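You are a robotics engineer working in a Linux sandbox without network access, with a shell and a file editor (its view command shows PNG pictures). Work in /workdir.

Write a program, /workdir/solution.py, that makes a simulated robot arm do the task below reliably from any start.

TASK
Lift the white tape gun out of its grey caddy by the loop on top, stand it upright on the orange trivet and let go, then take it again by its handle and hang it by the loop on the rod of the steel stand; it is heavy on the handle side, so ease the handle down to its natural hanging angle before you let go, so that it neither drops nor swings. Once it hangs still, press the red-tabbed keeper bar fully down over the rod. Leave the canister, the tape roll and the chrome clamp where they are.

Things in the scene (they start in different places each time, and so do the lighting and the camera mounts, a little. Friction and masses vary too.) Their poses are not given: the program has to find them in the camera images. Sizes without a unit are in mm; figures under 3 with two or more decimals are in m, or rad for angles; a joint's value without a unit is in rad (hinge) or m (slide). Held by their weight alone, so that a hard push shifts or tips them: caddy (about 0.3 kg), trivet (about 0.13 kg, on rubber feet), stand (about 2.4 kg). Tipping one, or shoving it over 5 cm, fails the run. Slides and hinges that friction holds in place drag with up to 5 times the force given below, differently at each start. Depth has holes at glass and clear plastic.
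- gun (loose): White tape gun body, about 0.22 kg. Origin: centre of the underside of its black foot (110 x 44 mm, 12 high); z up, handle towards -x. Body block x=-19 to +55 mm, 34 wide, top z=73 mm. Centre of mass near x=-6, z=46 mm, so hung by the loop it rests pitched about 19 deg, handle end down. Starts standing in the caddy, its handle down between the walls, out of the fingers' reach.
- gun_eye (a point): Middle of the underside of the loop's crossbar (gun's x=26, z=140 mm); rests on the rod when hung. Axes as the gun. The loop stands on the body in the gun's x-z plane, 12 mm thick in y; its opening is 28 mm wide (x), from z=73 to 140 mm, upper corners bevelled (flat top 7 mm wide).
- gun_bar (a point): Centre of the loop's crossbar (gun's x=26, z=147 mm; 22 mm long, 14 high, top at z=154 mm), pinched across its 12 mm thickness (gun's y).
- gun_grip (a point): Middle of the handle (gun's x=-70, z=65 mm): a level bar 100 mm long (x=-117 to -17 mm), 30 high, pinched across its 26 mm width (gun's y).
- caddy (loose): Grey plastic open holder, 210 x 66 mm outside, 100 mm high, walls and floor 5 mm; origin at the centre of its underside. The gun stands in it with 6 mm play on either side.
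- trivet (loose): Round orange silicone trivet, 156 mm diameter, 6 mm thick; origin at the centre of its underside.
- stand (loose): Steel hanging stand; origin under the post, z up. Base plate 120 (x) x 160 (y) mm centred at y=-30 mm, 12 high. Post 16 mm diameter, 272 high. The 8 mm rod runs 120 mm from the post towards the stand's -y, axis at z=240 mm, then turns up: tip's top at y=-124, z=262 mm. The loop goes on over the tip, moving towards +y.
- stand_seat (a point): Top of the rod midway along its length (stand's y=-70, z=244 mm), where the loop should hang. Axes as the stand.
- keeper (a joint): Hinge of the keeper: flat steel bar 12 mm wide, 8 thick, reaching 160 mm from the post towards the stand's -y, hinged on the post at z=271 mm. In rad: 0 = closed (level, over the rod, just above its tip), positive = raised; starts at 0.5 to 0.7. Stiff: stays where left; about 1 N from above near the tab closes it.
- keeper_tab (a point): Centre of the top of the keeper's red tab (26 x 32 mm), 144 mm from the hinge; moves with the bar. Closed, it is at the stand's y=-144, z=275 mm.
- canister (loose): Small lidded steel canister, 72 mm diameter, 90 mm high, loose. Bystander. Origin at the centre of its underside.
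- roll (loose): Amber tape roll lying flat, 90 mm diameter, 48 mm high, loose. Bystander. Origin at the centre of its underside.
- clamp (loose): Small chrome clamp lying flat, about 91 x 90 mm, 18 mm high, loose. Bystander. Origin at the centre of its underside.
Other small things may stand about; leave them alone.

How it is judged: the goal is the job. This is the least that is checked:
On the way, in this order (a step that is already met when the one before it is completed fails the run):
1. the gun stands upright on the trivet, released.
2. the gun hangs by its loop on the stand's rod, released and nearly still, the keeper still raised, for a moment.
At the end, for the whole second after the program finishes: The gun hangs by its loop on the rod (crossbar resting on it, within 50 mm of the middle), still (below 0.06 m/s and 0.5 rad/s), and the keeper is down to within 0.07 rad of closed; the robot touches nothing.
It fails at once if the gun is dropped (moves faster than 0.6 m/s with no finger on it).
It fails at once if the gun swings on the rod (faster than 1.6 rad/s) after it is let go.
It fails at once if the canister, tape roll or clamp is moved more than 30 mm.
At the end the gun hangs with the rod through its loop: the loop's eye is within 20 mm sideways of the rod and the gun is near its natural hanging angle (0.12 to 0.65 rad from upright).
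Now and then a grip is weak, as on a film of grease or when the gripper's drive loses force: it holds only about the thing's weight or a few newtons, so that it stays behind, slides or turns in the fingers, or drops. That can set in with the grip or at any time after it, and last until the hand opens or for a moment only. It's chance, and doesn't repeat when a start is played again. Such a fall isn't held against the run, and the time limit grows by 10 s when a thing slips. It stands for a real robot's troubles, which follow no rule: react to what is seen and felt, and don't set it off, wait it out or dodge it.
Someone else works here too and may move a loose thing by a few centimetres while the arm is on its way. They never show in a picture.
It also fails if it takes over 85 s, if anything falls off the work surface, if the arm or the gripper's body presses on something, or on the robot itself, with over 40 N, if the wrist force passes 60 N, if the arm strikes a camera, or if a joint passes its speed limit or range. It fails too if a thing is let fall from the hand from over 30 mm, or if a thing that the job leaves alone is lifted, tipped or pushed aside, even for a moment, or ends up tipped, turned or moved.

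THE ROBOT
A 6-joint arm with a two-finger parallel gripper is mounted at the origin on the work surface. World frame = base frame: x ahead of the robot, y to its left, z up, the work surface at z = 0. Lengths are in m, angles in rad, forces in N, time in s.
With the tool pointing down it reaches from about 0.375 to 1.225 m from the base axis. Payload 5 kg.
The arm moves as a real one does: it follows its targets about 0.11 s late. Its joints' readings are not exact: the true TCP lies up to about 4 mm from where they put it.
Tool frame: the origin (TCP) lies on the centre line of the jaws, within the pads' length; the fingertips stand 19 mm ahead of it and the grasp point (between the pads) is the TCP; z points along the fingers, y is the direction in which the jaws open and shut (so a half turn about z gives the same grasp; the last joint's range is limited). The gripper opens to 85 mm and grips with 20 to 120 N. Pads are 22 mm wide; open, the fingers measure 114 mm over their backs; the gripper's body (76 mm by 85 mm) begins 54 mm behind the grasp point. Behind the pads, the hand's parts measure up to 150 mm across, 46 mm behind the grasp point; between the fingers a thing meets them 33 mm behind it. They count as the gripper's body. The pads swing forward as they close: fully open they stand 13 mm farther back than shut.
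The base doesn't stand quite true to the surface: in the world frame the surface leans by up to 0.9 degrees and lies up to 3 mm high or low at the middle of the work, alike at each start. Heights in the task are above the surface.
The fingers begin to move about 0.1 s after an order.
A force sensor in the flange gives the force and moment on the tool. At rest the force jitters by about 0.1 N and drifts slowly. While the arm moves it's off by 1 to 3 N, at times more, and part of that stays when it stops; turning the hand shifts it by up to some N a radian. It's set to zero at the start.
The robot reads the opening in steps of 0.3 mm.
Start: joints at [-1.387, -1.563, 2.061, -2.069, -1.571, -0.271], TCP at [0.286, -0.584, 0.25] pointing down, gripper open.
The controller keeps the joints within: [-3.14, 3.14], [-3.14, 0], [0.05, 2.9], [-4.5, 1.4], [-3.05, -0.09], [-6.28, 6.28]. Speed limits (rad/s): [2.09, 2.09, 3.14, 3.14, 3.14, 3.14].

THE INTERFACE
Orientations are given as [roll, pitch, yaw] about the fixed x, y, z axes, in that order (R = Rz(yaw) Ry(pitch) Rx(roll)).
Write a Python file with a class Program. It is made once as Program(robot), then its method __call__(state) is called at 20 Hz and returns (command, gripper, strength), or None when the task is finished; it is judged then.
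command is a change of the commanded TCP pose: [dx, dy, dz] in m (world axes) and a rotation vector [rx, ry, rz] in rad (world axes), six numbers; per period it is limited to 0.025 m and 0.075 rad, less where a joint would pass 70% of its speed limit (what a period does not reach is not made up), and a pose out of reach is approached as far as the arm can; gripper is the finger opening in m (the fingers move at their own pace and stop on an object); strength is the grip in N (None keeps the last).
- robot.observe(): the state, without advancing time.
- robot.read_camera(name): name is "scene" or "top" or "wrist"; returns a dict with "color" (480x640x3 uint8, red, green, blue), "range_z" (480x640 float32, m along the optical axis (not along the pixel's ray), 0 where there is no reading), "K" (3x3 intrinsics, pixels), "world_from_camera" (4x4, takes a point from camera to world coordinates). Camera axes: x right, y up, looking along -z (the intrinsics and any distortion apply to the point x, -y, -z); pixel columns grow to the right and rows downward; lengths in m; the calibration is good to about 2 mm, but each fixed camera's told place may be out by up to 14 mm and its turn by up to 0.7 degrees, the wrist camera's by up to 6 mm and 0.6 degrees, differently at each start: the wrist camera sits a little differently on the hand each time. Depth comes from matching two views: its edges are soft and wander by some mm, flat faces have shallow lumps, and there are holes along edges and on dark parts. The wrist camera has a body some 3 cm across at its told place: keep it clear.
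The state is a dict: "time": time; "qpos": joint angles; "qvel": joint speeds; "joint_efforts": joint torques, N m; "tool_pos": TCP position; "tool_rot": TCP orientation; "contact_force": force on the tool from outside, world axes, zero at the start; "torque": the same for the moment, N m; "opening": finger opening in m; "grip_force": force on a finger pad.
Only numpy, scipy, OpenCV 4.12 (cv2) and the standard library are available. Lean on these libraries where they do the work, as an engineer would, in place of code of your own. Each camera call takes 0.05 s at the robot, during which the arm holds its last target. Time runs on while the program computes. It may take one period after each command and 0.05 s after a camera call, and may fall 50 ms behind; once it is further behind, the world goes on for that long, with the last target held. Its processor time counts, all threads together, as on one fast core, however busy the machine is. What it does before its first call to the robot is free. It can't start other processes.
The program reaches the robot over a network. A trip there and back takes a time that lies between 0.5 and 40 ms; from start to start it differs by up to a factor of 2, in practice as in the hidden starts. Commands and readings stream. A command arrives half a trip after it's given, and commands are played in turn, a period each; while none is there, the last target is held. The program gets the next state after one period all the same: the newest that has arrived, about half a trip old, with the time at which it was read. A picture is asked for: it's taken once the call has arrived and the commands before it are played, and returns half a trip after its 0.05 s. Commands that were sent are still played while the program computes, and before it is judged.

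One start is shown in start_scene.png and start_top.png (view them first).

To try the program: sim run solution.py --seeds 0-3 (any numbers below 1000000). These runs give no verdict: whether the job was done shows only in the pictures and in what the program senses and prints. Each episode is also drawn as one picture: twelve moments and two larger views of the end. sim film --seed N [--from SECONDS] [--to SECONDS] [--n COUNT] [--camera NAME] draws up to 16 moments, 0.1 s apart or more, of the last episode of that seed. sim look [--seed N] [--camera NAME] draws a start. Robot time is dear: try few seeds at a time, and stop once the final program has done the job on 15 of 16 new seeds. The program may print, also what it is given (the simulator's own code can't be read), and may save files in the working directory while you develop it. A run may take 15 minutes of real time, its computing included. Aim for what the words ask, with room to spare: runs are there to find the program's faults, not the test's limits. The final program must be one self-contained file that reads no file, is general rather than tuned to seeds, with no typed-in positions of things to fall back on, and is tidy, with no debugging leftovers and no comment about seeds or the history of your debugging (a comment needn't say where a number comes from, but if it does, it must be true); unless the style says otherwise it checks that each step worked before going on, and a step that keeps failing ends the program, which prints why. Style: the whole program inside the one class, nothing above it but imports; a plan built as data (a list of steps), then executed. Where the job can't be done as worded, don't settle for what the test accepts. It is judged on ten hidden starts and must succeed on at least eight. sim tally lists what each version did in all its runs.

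View /workdir/start_scene.png

View /workdir/start_top.png

```bash
cd /workdir; ls -la; sim --help; sim run --help; sim look --help; sim film --help; nproc; python3 -c "import numpy,scipy,cv2;print(numpy.__version__,scipy.__version__,cv2.__version__)"; pip list 2>/dev/null
```

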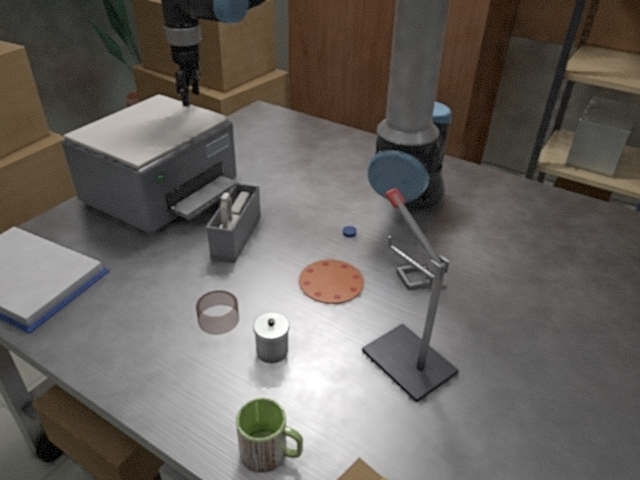

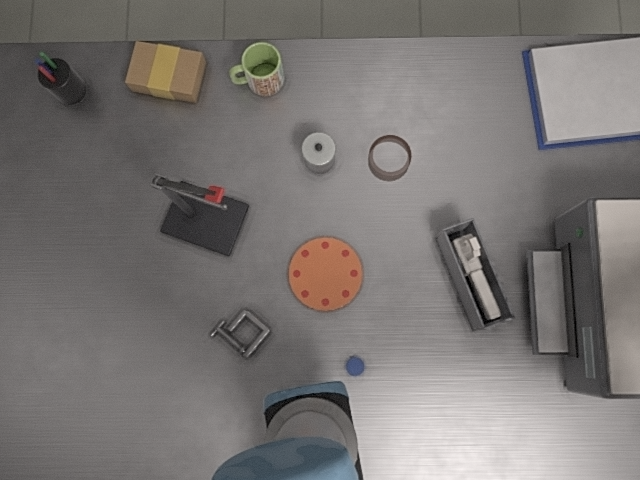

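```text
total 820
drwxr-xr-x  3 agent agent   4096 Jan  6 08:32 .
drwxr-xr-x 23 root  root    4096 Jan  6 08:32 ..
drwxr-xr-x  2 agent agent   4096 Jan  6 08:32 pics
-rw-r--r--  1 agent agent 432449 Jan  1  1970 start_scene.png
-rw-r--r--  1 agent agent 392838 Jan  1  1970 start_top.png
usage: sim [-h] {run,look,film,tally} ...

positional arguments:
  {run,look,film,tally}

options:
  -h, --help            show this help message and exit
usage: sim run [-h] [--seeds SEEDS] [--film] program

positional arguments:
  program

options:
  -h, --help     show this help message and exit
  --seeds SEEDS
  --film
usage: sim look [-h] [--seed SEED] [--camera CAMERA]

options:
  -h, --help       show this help message and exit
  --seed SEED
  --camera CAMERA
usage: sim film [-h] [--seed SEED] [--from START] [--to STOP] [--n N]
                [--camera CAMERA]

options:
  -h, --help       show this help message and exit
  --seed SEED
  --from START
  --to STOP
  --n N
  --camera CAMERA
4
2.3.5 1.16.1 4.12.0
```

```bash
cd /workdir; for s in 1 2 3 4 5 6; do sim look --seed $s --camera top; done; sim look --seed 1 --camera wrist; ls pics; sim tally
```

```text
picture: /workdir/pics/look_1.png
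picture: /workdir/pics/look_2.png
picture: /workdir/pics/look_3.png
picture: /workdir/pics/look_4.png
picture: /workdir/pics/look_5.png
picture: /workdir/pics/look_6.png
picture: /workdir/pics/look_7.png
look_1.png
look_2.png
look_3.png
look_4.png
look_5.png
look_6.png
look_7.png
no runs yet
```

```bash
cd /workdir; python3 -c "
import cv2,numpy as np
im=[cv2.imread(f'pics/look_{i}.png') for i in range(1,7)]
print(im[0].shape)
cv2.imwrite('m.png',np.vstack([np.hstack(im[:3]),np.hstack(im[3:])]))"
```

View /workdir/m.png

View /workdir/pics/look_7.png

```text
(480, 640, 3)
```

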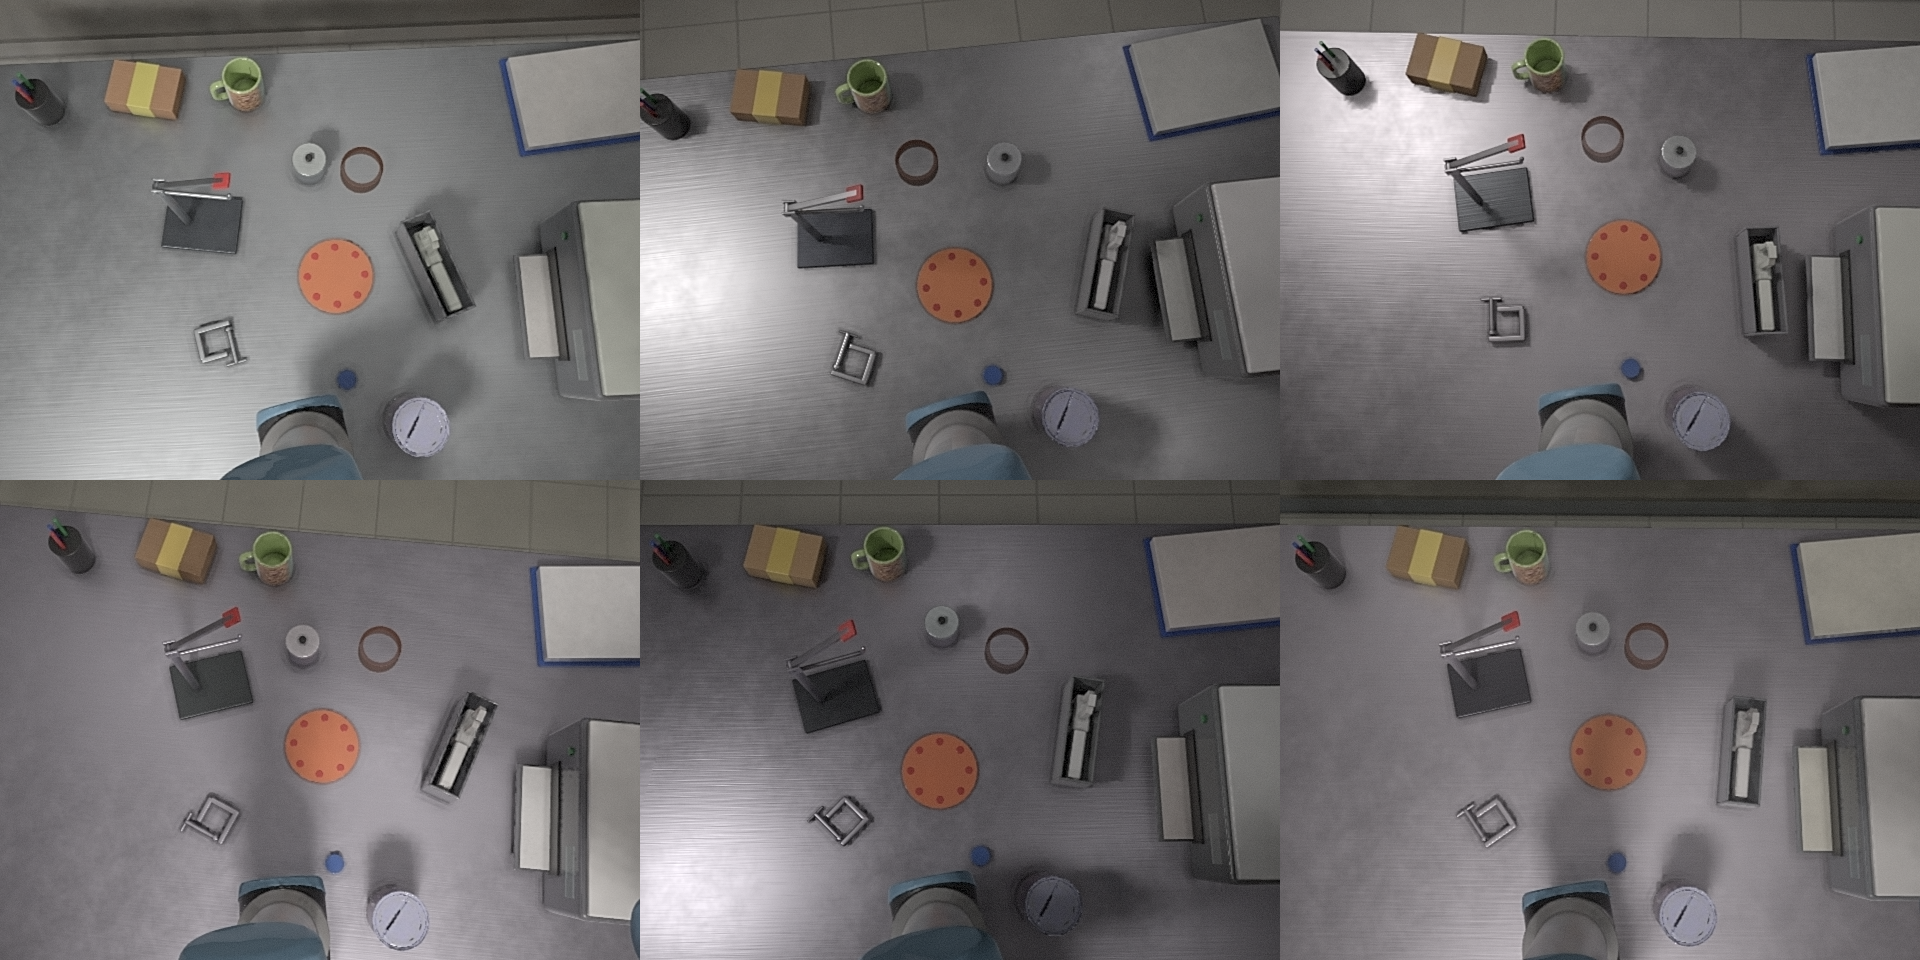

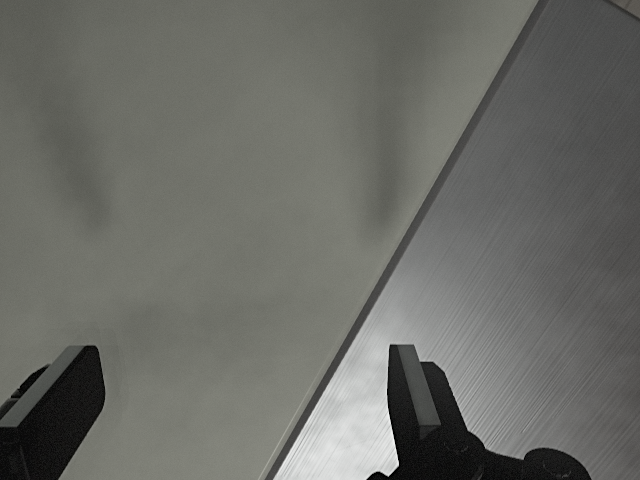

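```bash
cd /workdir; mkdir -p data; cat > probe.py <<'E'
import numpy as np, pickle, time
from scipy.spatial.transform import Rotation as R
class Program:
    def __init__(s, robot):
        s.r=robot
        d={n:robot.read_camera(n) for n in ('scene','top','wrist')}
        d['state']=robot.observe()
        pickle.dump(d,open('/workdir/data/p0.pkl','wb'))
        print(d['state'])
        st=d['state']
        T=np.eye(4);T[:3,:3]=R.from_euler('xyz',st['tool_rot']).as_matrix();T[:3,3]=st['tool_pos']
        np.set_printoptions(precision=4,suppress=True)
        print(T);print(np.linalg.inv(T)@d['wrist']['world_from_camera'])
        for n in ('scene','top','wrist'): print(n,d[n].keys(),d[n]['K'],d[n]['world_from_camera'])
    def __call__(s,st): return None
E
sim run probe.py --seeds 1
```

```text
seed 1: ran (1.52 s)
  peaks (forces smoothed over 0.04 s; joint_speed as a share of its limit): {'wrist_N': 0.03, 'joint_speed': 0.0}
  printed:
    {'time': 0.2167, 'qpos': array([-1.38699927, -1.56329483,  2.06120353, -2.0688093 , -1.57080547,
           -0.27099538]), 'qvel': array([-0.00097006, -0.00026164,  0.0004426 , -0.00082838, -0.00052615,
           -0.00061125]), 'joint_efforts': array([ 2.27946913e-01, -4.27792566e+01, -4.12718808e+01, -4.11567506e+00,
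           -5.88807616e-03, -1.88780030e-03]), 'tool_pos': array([ 0.28553151, -0.58394834,  0.25034183]), 'tool_rot': array([ 3.14155594e+00, -9.80144571e-05, -1.11600389e+00]), 'contact_force': array([0.0283966 , 0.10835352, 0.29441479]), 'torque': array([-0.00108618, -0.00249691,  0.00195516]), 'grip_force': 0.0, 'opening': 0.085408}
    [[ 0.4393 -0.8984  0.      0.2855]
     [-0.8984 -0.4393 -0.0001 -0.5839]
     [ 0.0001  0.     -1.      0.2503]
     [ 0.      0.      0.      1.    ]]
    [[ 0.0007  0.945   0.327   0.0831]
     [ 1.     -0.0006 -0.0003  0.0194]
     [-0.0001  0.327  -0.945  -0.1231]
     [ 0.      0.      0.      1.    ]]
    scene dict_keys(['color', 'range_z', 'K', 'world_from_camera']) [[540.2395   0.     315.1629]
     [  0.     540.2395 232.606 ]
     [  0.       0.       1.    ]] [[-0.4994 -0.5339  0.6824  1.3162]
     [ 0.8664 -0.3089  0.3924  0.4531]
     [ 0.0013  0.7871  0.6168  0.8477]
     [ 0.      0.      0.      1.    ]]
    top dict_keys(['color', 'range_z', 'K', 'world_from_camera']) [[632.642    0.     319.7876]
     [  0.     632.642  234.3168]
     [  0.       0.       1.    ]] [[-0.0406  0.9772 -0.2085  0.3033]
     [-0.9991 -0.0412  0.0016  0.0133]
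     [-0.007   0.2084  0.978   1.3095]
     [ 0.      0.      0.      1.    ]]
    wrist dict_keys(['color', 'range_z', 'K', 'world_from_camera']) [[499.9463   0.     321.4847]
     [  0.     499.9463 235.9755]
     [  0.       0.       1.    ]] [[-0.8981  0.4157  0.1439  0.3046]
     [-0.4399 -0.8487 -0.2935 -0.6671]
     [ 0.0001 -0.3269  0.9451  0.3735]
     [ 0.      0.      0.      1.    ]]
1 run
```

```bash
cd /workdir; cat > u.py <<'E'
import numpy as np,cv2,pickle
np.set_printoptions(precision=4,suppress=True,linewidth=150)
def cloud(c):
    z=c['range_z'];K=c['K'];v,u=np.mgrid[:480,:640]
    p=np.stack([(u-K[0,2])/K[0,0]*z,-(v-K[1,2])/K[1,1]*z,-z],-1)
    T=c['world_from_camera'];return p@T[:3,:3].T+T[:3,3],z>0
def hm(c,lo=-0.02,hi=0.3):
    P,ok=cloud(c)
    im=cv2.applyColorMap(np.clip((P[...,2]-lo)/(hi-lo)*255,0,255).astype(np.uint8),cv2.COLORMAP_TURBO);im[~ok]=0
    return im
def bgr(c): return np.ascontiguousarray(c['color'][...,::-1])
E
python3 -c "
from u import *
d=pickle.load(open('data/p0.pkl','rb'))
cv2.imwrite('m.png',np.vstack([np.hstack([bgr(d[n]) for n in ('scene','top','wrist')]),np.hstack([hm(d[n]) for n in ('scene','top','wrist')])]))
P,ok=cloud(d['top'])
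for u,v in [(336,276),(428,238),(450,295),(205,228),(222,180),(160,186),(300,340),(100,300),(450,130)]: print(u,v,P[v,u])
z=d['wrist']['range_z'];print(z[z>0].min())
"
```

View /workdir/m.png

```text
336 276 [ 0.4911 -0.0189  0.008 ]
428 238 [ 0.5436 -0.1981  0.1067]
450 295 [ 0.4336 -0.2355  0.0862]
205 228 [0.6034 0.2517 0.0133]
222 180 [0.6019 0.1625 0.3509]
160 186 [0.6174 0.2783 0.2816]
300 340 [ 0.3637  0.0607 -0.0046]
100 300 [0.4619 0.4709 0.005 ]
450 130 [ 0.8051 -0.284  -0.0032]
0.08720134
```

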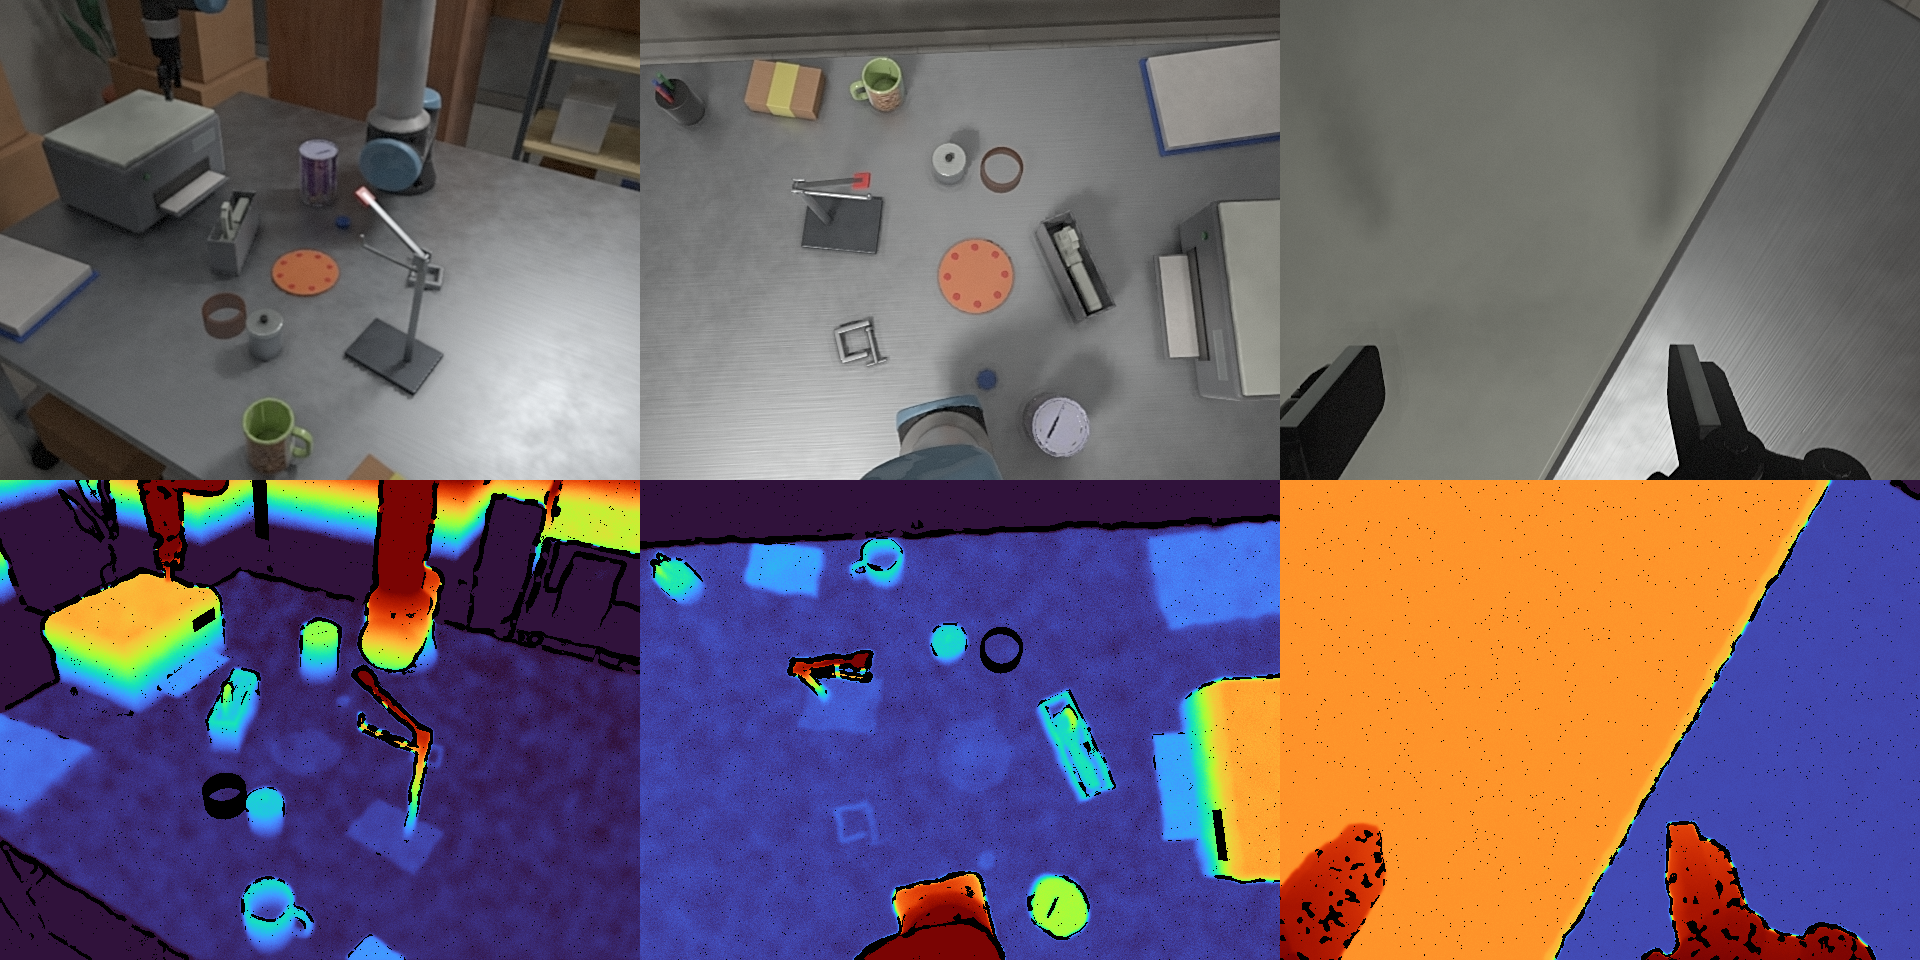

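```bash
cd /workdir; cat > probe.py <<'E'
import numpy as np, pickle, time
from scipy.spatial.transform import Rotation as R
np.set_printoptions(precision=4,suppress=True)
class Program:
    def __init__(s, robot):
        s.r=robot; s.st=robot.observe(); s.p=s.st['tool_pos'].copy(); s.R=R.from_euler('xyz',s.st['tool_rot']); s.g=0.085; s.f=80
        s.gen=s.run(); s.log=[]; s.sh={}
    def __call__(s,st):
        s.st=st; s.log.append(dict(st,cp=s.p.copy()))
        c=next(s.gen,None)
        if c is None:
            pickle.dump((s.sh,s.log),open('/workdir/data/p1.pkl','wb')); return None
        return c,s.g,s.f
    def move(s,p,yaw,tilt=0,v=0.3):
        Rt=R.from_euler('z',yaw)*R.from_euler('y',tilt)*R.from_euler('x',np.pi)
        d=np.array(p)-s.p; w=(Rt*s.R.inv()).as_rotvec()
        n=int(max(np.linalg.norm(d)/v,np.linalg.norm(w)/1.2,.2)*1.57*20)+1
        a=np.diff(0.5-0.5*np.cos(np.linspace(0,np.pi,n+1)))
        for k in a:
            s.p=s.p+k*d; s.R=R.from_rotvec(k*w)*s.R
            yield np.r_[k*d,k*w]
        yield from s.wait(10)
        print(round(s.st['time'],2),'err',s.st['tool_pos']-s.p,(R.from_euler('xyz',s.st['tool_rot'])*s.R.inv()).as_rotvec(),s.st['qpos'],s.st['contact_force'],s.st['torque'])
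    def wait(s,n):
        for i in range(n): yield np.zeros(6)
    def shot(s,k):
        s.sh[k]={n:s.r.read_camera(n) for n in ('wrist','scene','top')}; s.sh[k]['state']=s.st
    def run(s):
        yield from s.move([.3,-.55,.33],-1.1)
        yield from s.move([.53,-.2,.27],.33); s.shot('g0')
        yield from s.move([.55,-.2,.2],.33); s.shot('g1')
        yield from s.move([.55,-.2,.25],.33-1.57); s.shot('g2')
        yield from s.move([.55,-.2,.25],.33-3.14); s.shot('g3')
        yield from s.move([.55,-.2,.2],.33-3.14); s.shot('g4')
        yield from s.move([.55,0,.42],-1.57); s.shot('t')
        yield from s.move([.6,.2,.42],0); s.shot('s0')
        yield from s.move([.5,.2,.33],0,-.6); s.shot('s1')
        yield from s.move([.52,.15,.2],0,-.35); s.shot('s2')
        s.g=0.012
        yield from s.wait(20); s.shot('s3')
E
sim run probe.py --seeds 1; python3 -c "
from u import *
sh,log=pickle.load(open('data/p1.pkl','rb'))
ks=list(sh)
cv2.imwrite('m.png',np.vstack([np.hstack([bgr(sh[k]['wrist']) for k in ('g0','g1','g3')]),np.hstack([hm(sh[k]['wrist'],hi=.18) for k in ('g0','g1','g3')])]))
cv2.imwrite('m2.png',np.vstack([np.hstack([bgr(sh[k]['wrist']) for k in ('s0','s1','s3')]),np.hstack([hm(sh[k]['wrist'],hi=.38) for k in ('s0','s1','s3')])]))
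"
```

View /workdir/m.png

View /workdir/m2.png

```text
seed 1: ran (22.67 s, 0.1 s of it while the program computed)
  peaks (forces smoothed over 0.04 s; joint_speed as a share of its limit): {'wrist_N': 2.16, 'joint_speed': 0.53}
  printed:
    0.99 err [ 0. -0. -0.] [-0.  0.  0.] [-1.3529 -1.663   2.0031 -1.9108 -1.5708 -0.2529] [-0.013  -0.0149 -1.0399] [ 0.0083 -0.0023  0.0058]
    3.74 err [-0.  0.  0.] [-0. -0.  0.] [-0.673  -1.7288  2.1731 -2.0151 -1.5708 -1.003 ] [1.6865 9.3683 0.202 ] [ 0.0472 -0.0043  0.1506]
    4.88 err [ 0.  0. -0.] [-0.  0.  0.] [-0.6506 -1.6241  2.2236 -2.1703 -1.5708 -0.9807] [1.7921 9.6824 0.5176] [ 0.0459 -0.0096  0.1598]
    7.7 err [-0.  0. -0.] [0. 0. 0.] [-0.6507 -1.6763  2.1681 -2.0626 -1.5708  0.5893] [-0.6987 -0.6419 -0.3603] [-0.0003  0.0191 -0.0138]
    10.53 err [-0. -0.  0.] [-0. -0.  0.] [-0.6507 -1.6763  2.1681 -2.0626 -1.5708  2.1593] [-10.6493   2.2514  -0.4425] [ 0.0079  0.0548 -0.0425]
    11.6 err [-0. -0.  0.] [ 0.  0. -0.] [-0.6507 -1.6241  2.2236 -2.1703 -1.5708  2.1593] [-10.3096   2.3814   0.5129] [ 0.0099  0.0675 -0.0438]
    13.97 err [ 0. -0.  0.] [-0. -0. -0.] [-0.3219 -1.8408  1.9828 -1.7129 -1.5708  1.2481] [-2.2227 -1.7579 -0.3831] [ 0.002   0.0184 -0.0345]
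    16.8 err [0. 0. 0.] [-0. -0.  0.] [ 0.043  -1.6924  1.8658 -1.7442 -1.5708  0.043 ] [ 2.4875  6.6365 -0.08  ] [0.0269 0.0045 0.1194]
    18.32 err [-0.  0. -0.] [-0.  0.  0.] [ 0.0734 -1.9895  2.4526 -2.6326 -1.6122  0.0606] [-1.3583  7.081   3.4319] [-0.0503  1.1237  0.0925]
    19.8 err [ 0. -0.  0.] [-0.  0. -0.] [-0.0568 -1.7898  2.4854 -2.6159 -1.5513 -0.0534] [0.4681 6.9054 2.7416] [-0.022   0.6771  0.1083]
seed 1 drawn, picture: /workdir/pics/film_2_1.png
1 run
```

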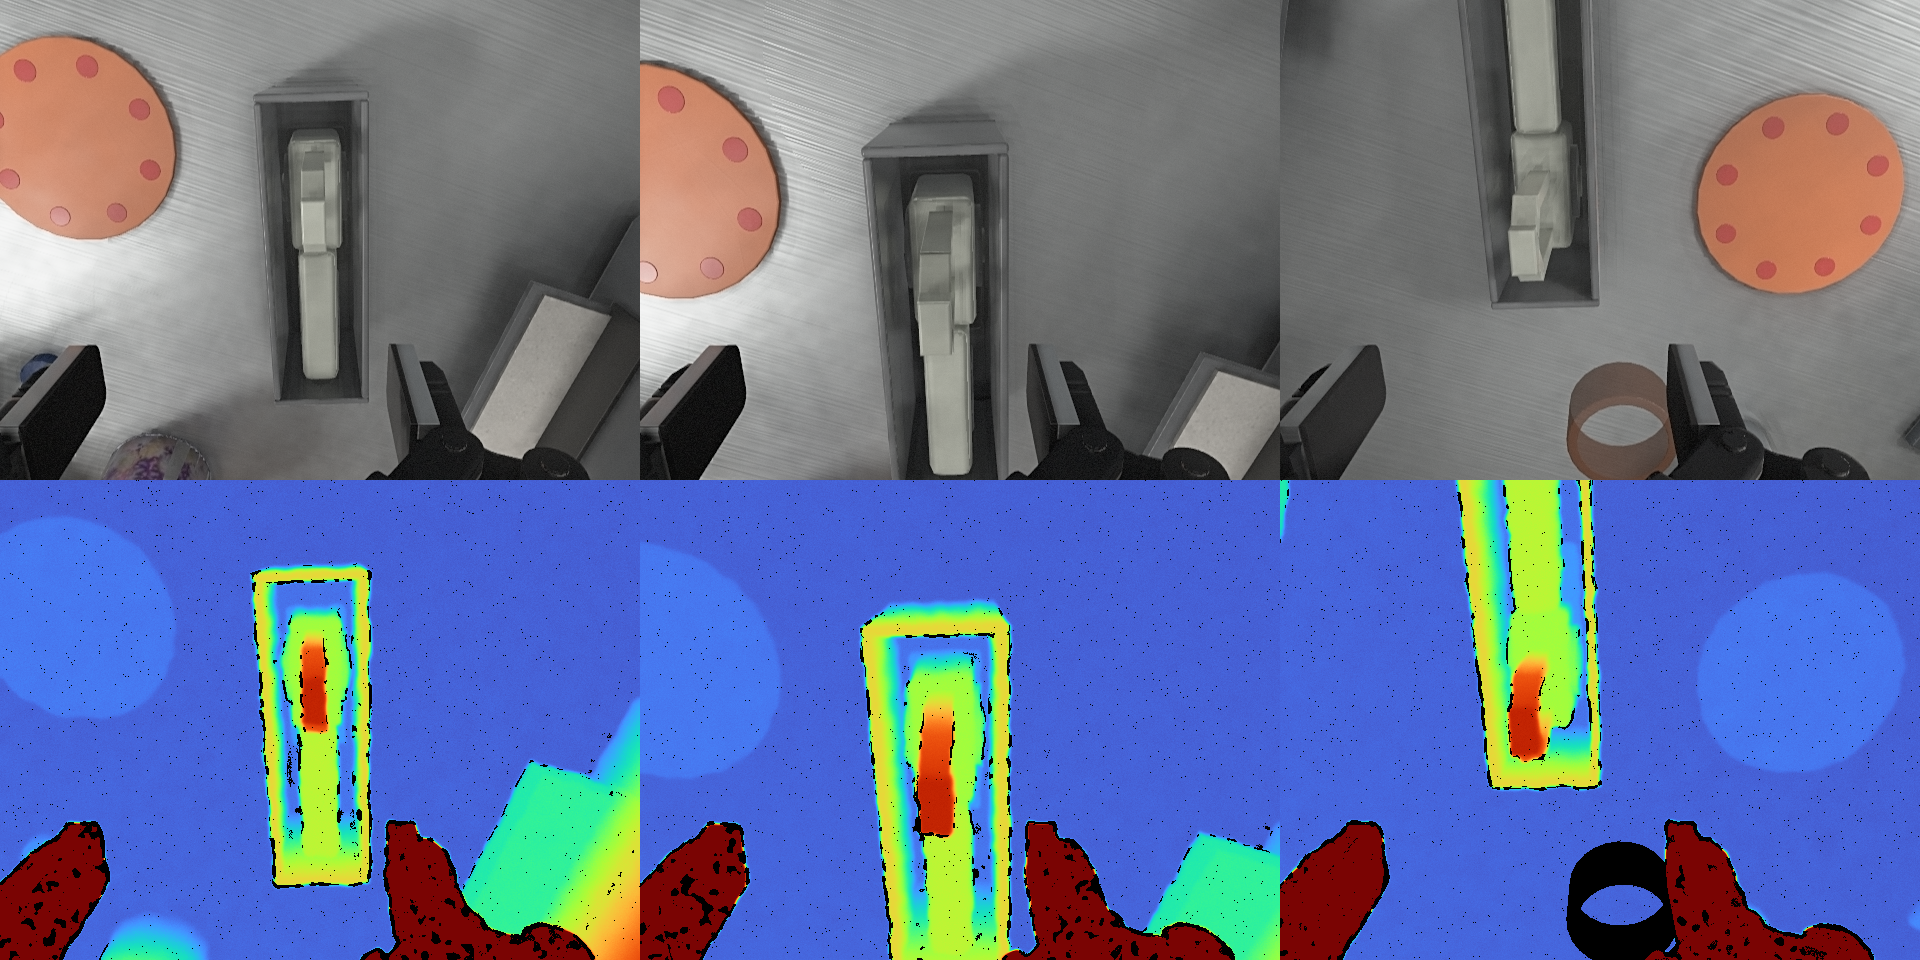

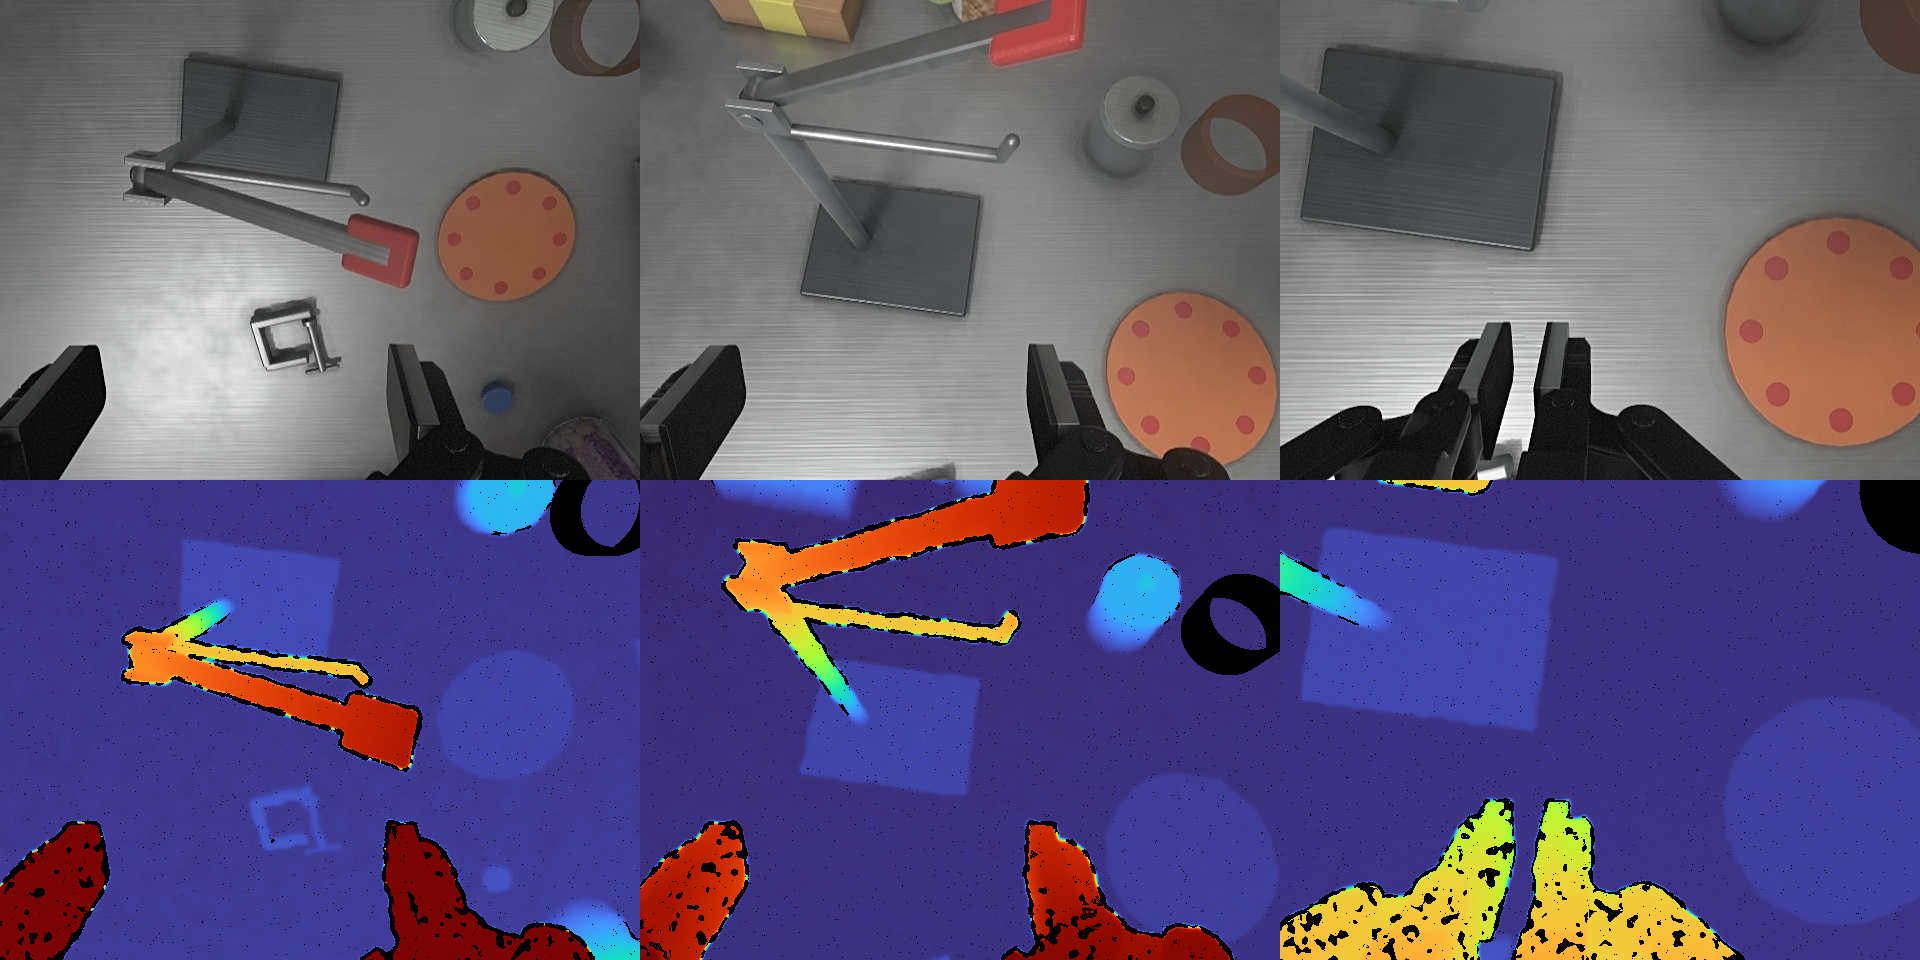

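```bash
cd /workdir; cat >> u.py <<'E'
from scipy.spatial.transform import Rotation as R
def toolT(st):
    T=np.eye(4);T[:3,:3]=R.from_euler('xyz',st['tool_rot']).as_matrix();T[:3,3]=st['tool_pos'];return T
def inv(T,P): return (P-T[:3,3])@T[:3,:3]
def plot(P,C,ax,lim,sc=3,grid=10):
    (a0,a1),(b0,b1)=lim; W,H=int((a1-a0)*sc),int((b1-b0)*sc)
    im=np.full((H,W,3),255,np.uint8)
    for g in range(int(a0//grid*grid),a1,grid):
        x=int((g-a0)*sc);cv2.line(im,(x,0),(x,H),(150,150,255) if g%50==0 else (225,225,225))
        if g%20==0: cv2.putText(im,str(g),(x,10),0,.35,(0,0,0))
    for g in range(int(b0//grid*grid),b1,grid):
        y=int((b1-g)*sc);cv2.line(im,(0,y),(W,y),(150,150,255) if g%50==0 else (225,225,225))
        if g%20==0: cv2.putText(im,str(g),(0,y),0,.35,(0,0,0))
    u=((P[:,ax[0]]*1e3-a0)*sc).astype(int);v=((b1-P[:,ax[1]]*1e3)*sc).astype(int)
    k=(u>=0)&(u<W)&(v>=0)&(v<H); im[v[k],u[k]]=C[k] if np.ndim(C)>1 else C
    return im
def turbo(x,lo,hi): return cv2.applyColorMap(np.clip((x-lo)/(hi-lo)*255,0,255).astype(np.uint8)[:,None],cv2.COLORMAP_TURBO)[:,0]
E
python3 -c "
from u import *
sh,log=pickle.load(open('data/p1.pkl','rb'))
rows=[]
for k in ('s0','s3'):
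    P,ok=cloud(sh[k]['wrist']);Q=inv(toolT(sh[k]['state']),P[ok]);Q=Q[Q[:,2]<.04];print(sh[k]['state']['opening'])
    rows.append(np.hstack([plot(Q,turbo(Q[:,0],-.015,.025),(1,2),((-70,70),(-50,30)),6),plot(Q,turbo(Q[:,1],-.06,.06),(0,2),((-30,40),(-50,30)),6),plot(Q[Q[:,2]>-.02],turbo(Q[Q[:,2]>-.02,2],-.02,.02),(1,0),((-70,70),(-40,40)),6)]))
cv2.imwrite('m.png',np.vstack(rows))
T=np.eye(4);T[:3,:3]=R.from_euler('z',.35).as_matrix();T[:3,3]=[.52,-.2,.005]
rows=[]
for k in ('g0','g1','g2','g4'):
    P,ok=cloud(sh[k]['wrist']);Q=inv(T,P[ok]);Q=Q[(abs(Q[:,1])<.04)&(Q[:,2]<.165)];Q2=Q[abs(Q[:,1])<.02]
    rows.append(np.vstack([plot(Q,turbo(Q[:,2],0,.16),(0,1),((-150,100),(-45,45)),3),plot(Q2,turbo(Q2[:,1],-.02,.02),(0,2),((-150,100),(-10,170)),3)]))
cv2.imwrite('m2.png',np.vstack([np.hstack(rows[:2]),np.hstack(rows[2:])]))
"
```

View /workdir/m.png

View /workdir/m2.png

View /workdir/pics/film_2_1.png

```text
0.084864
0.011968
```

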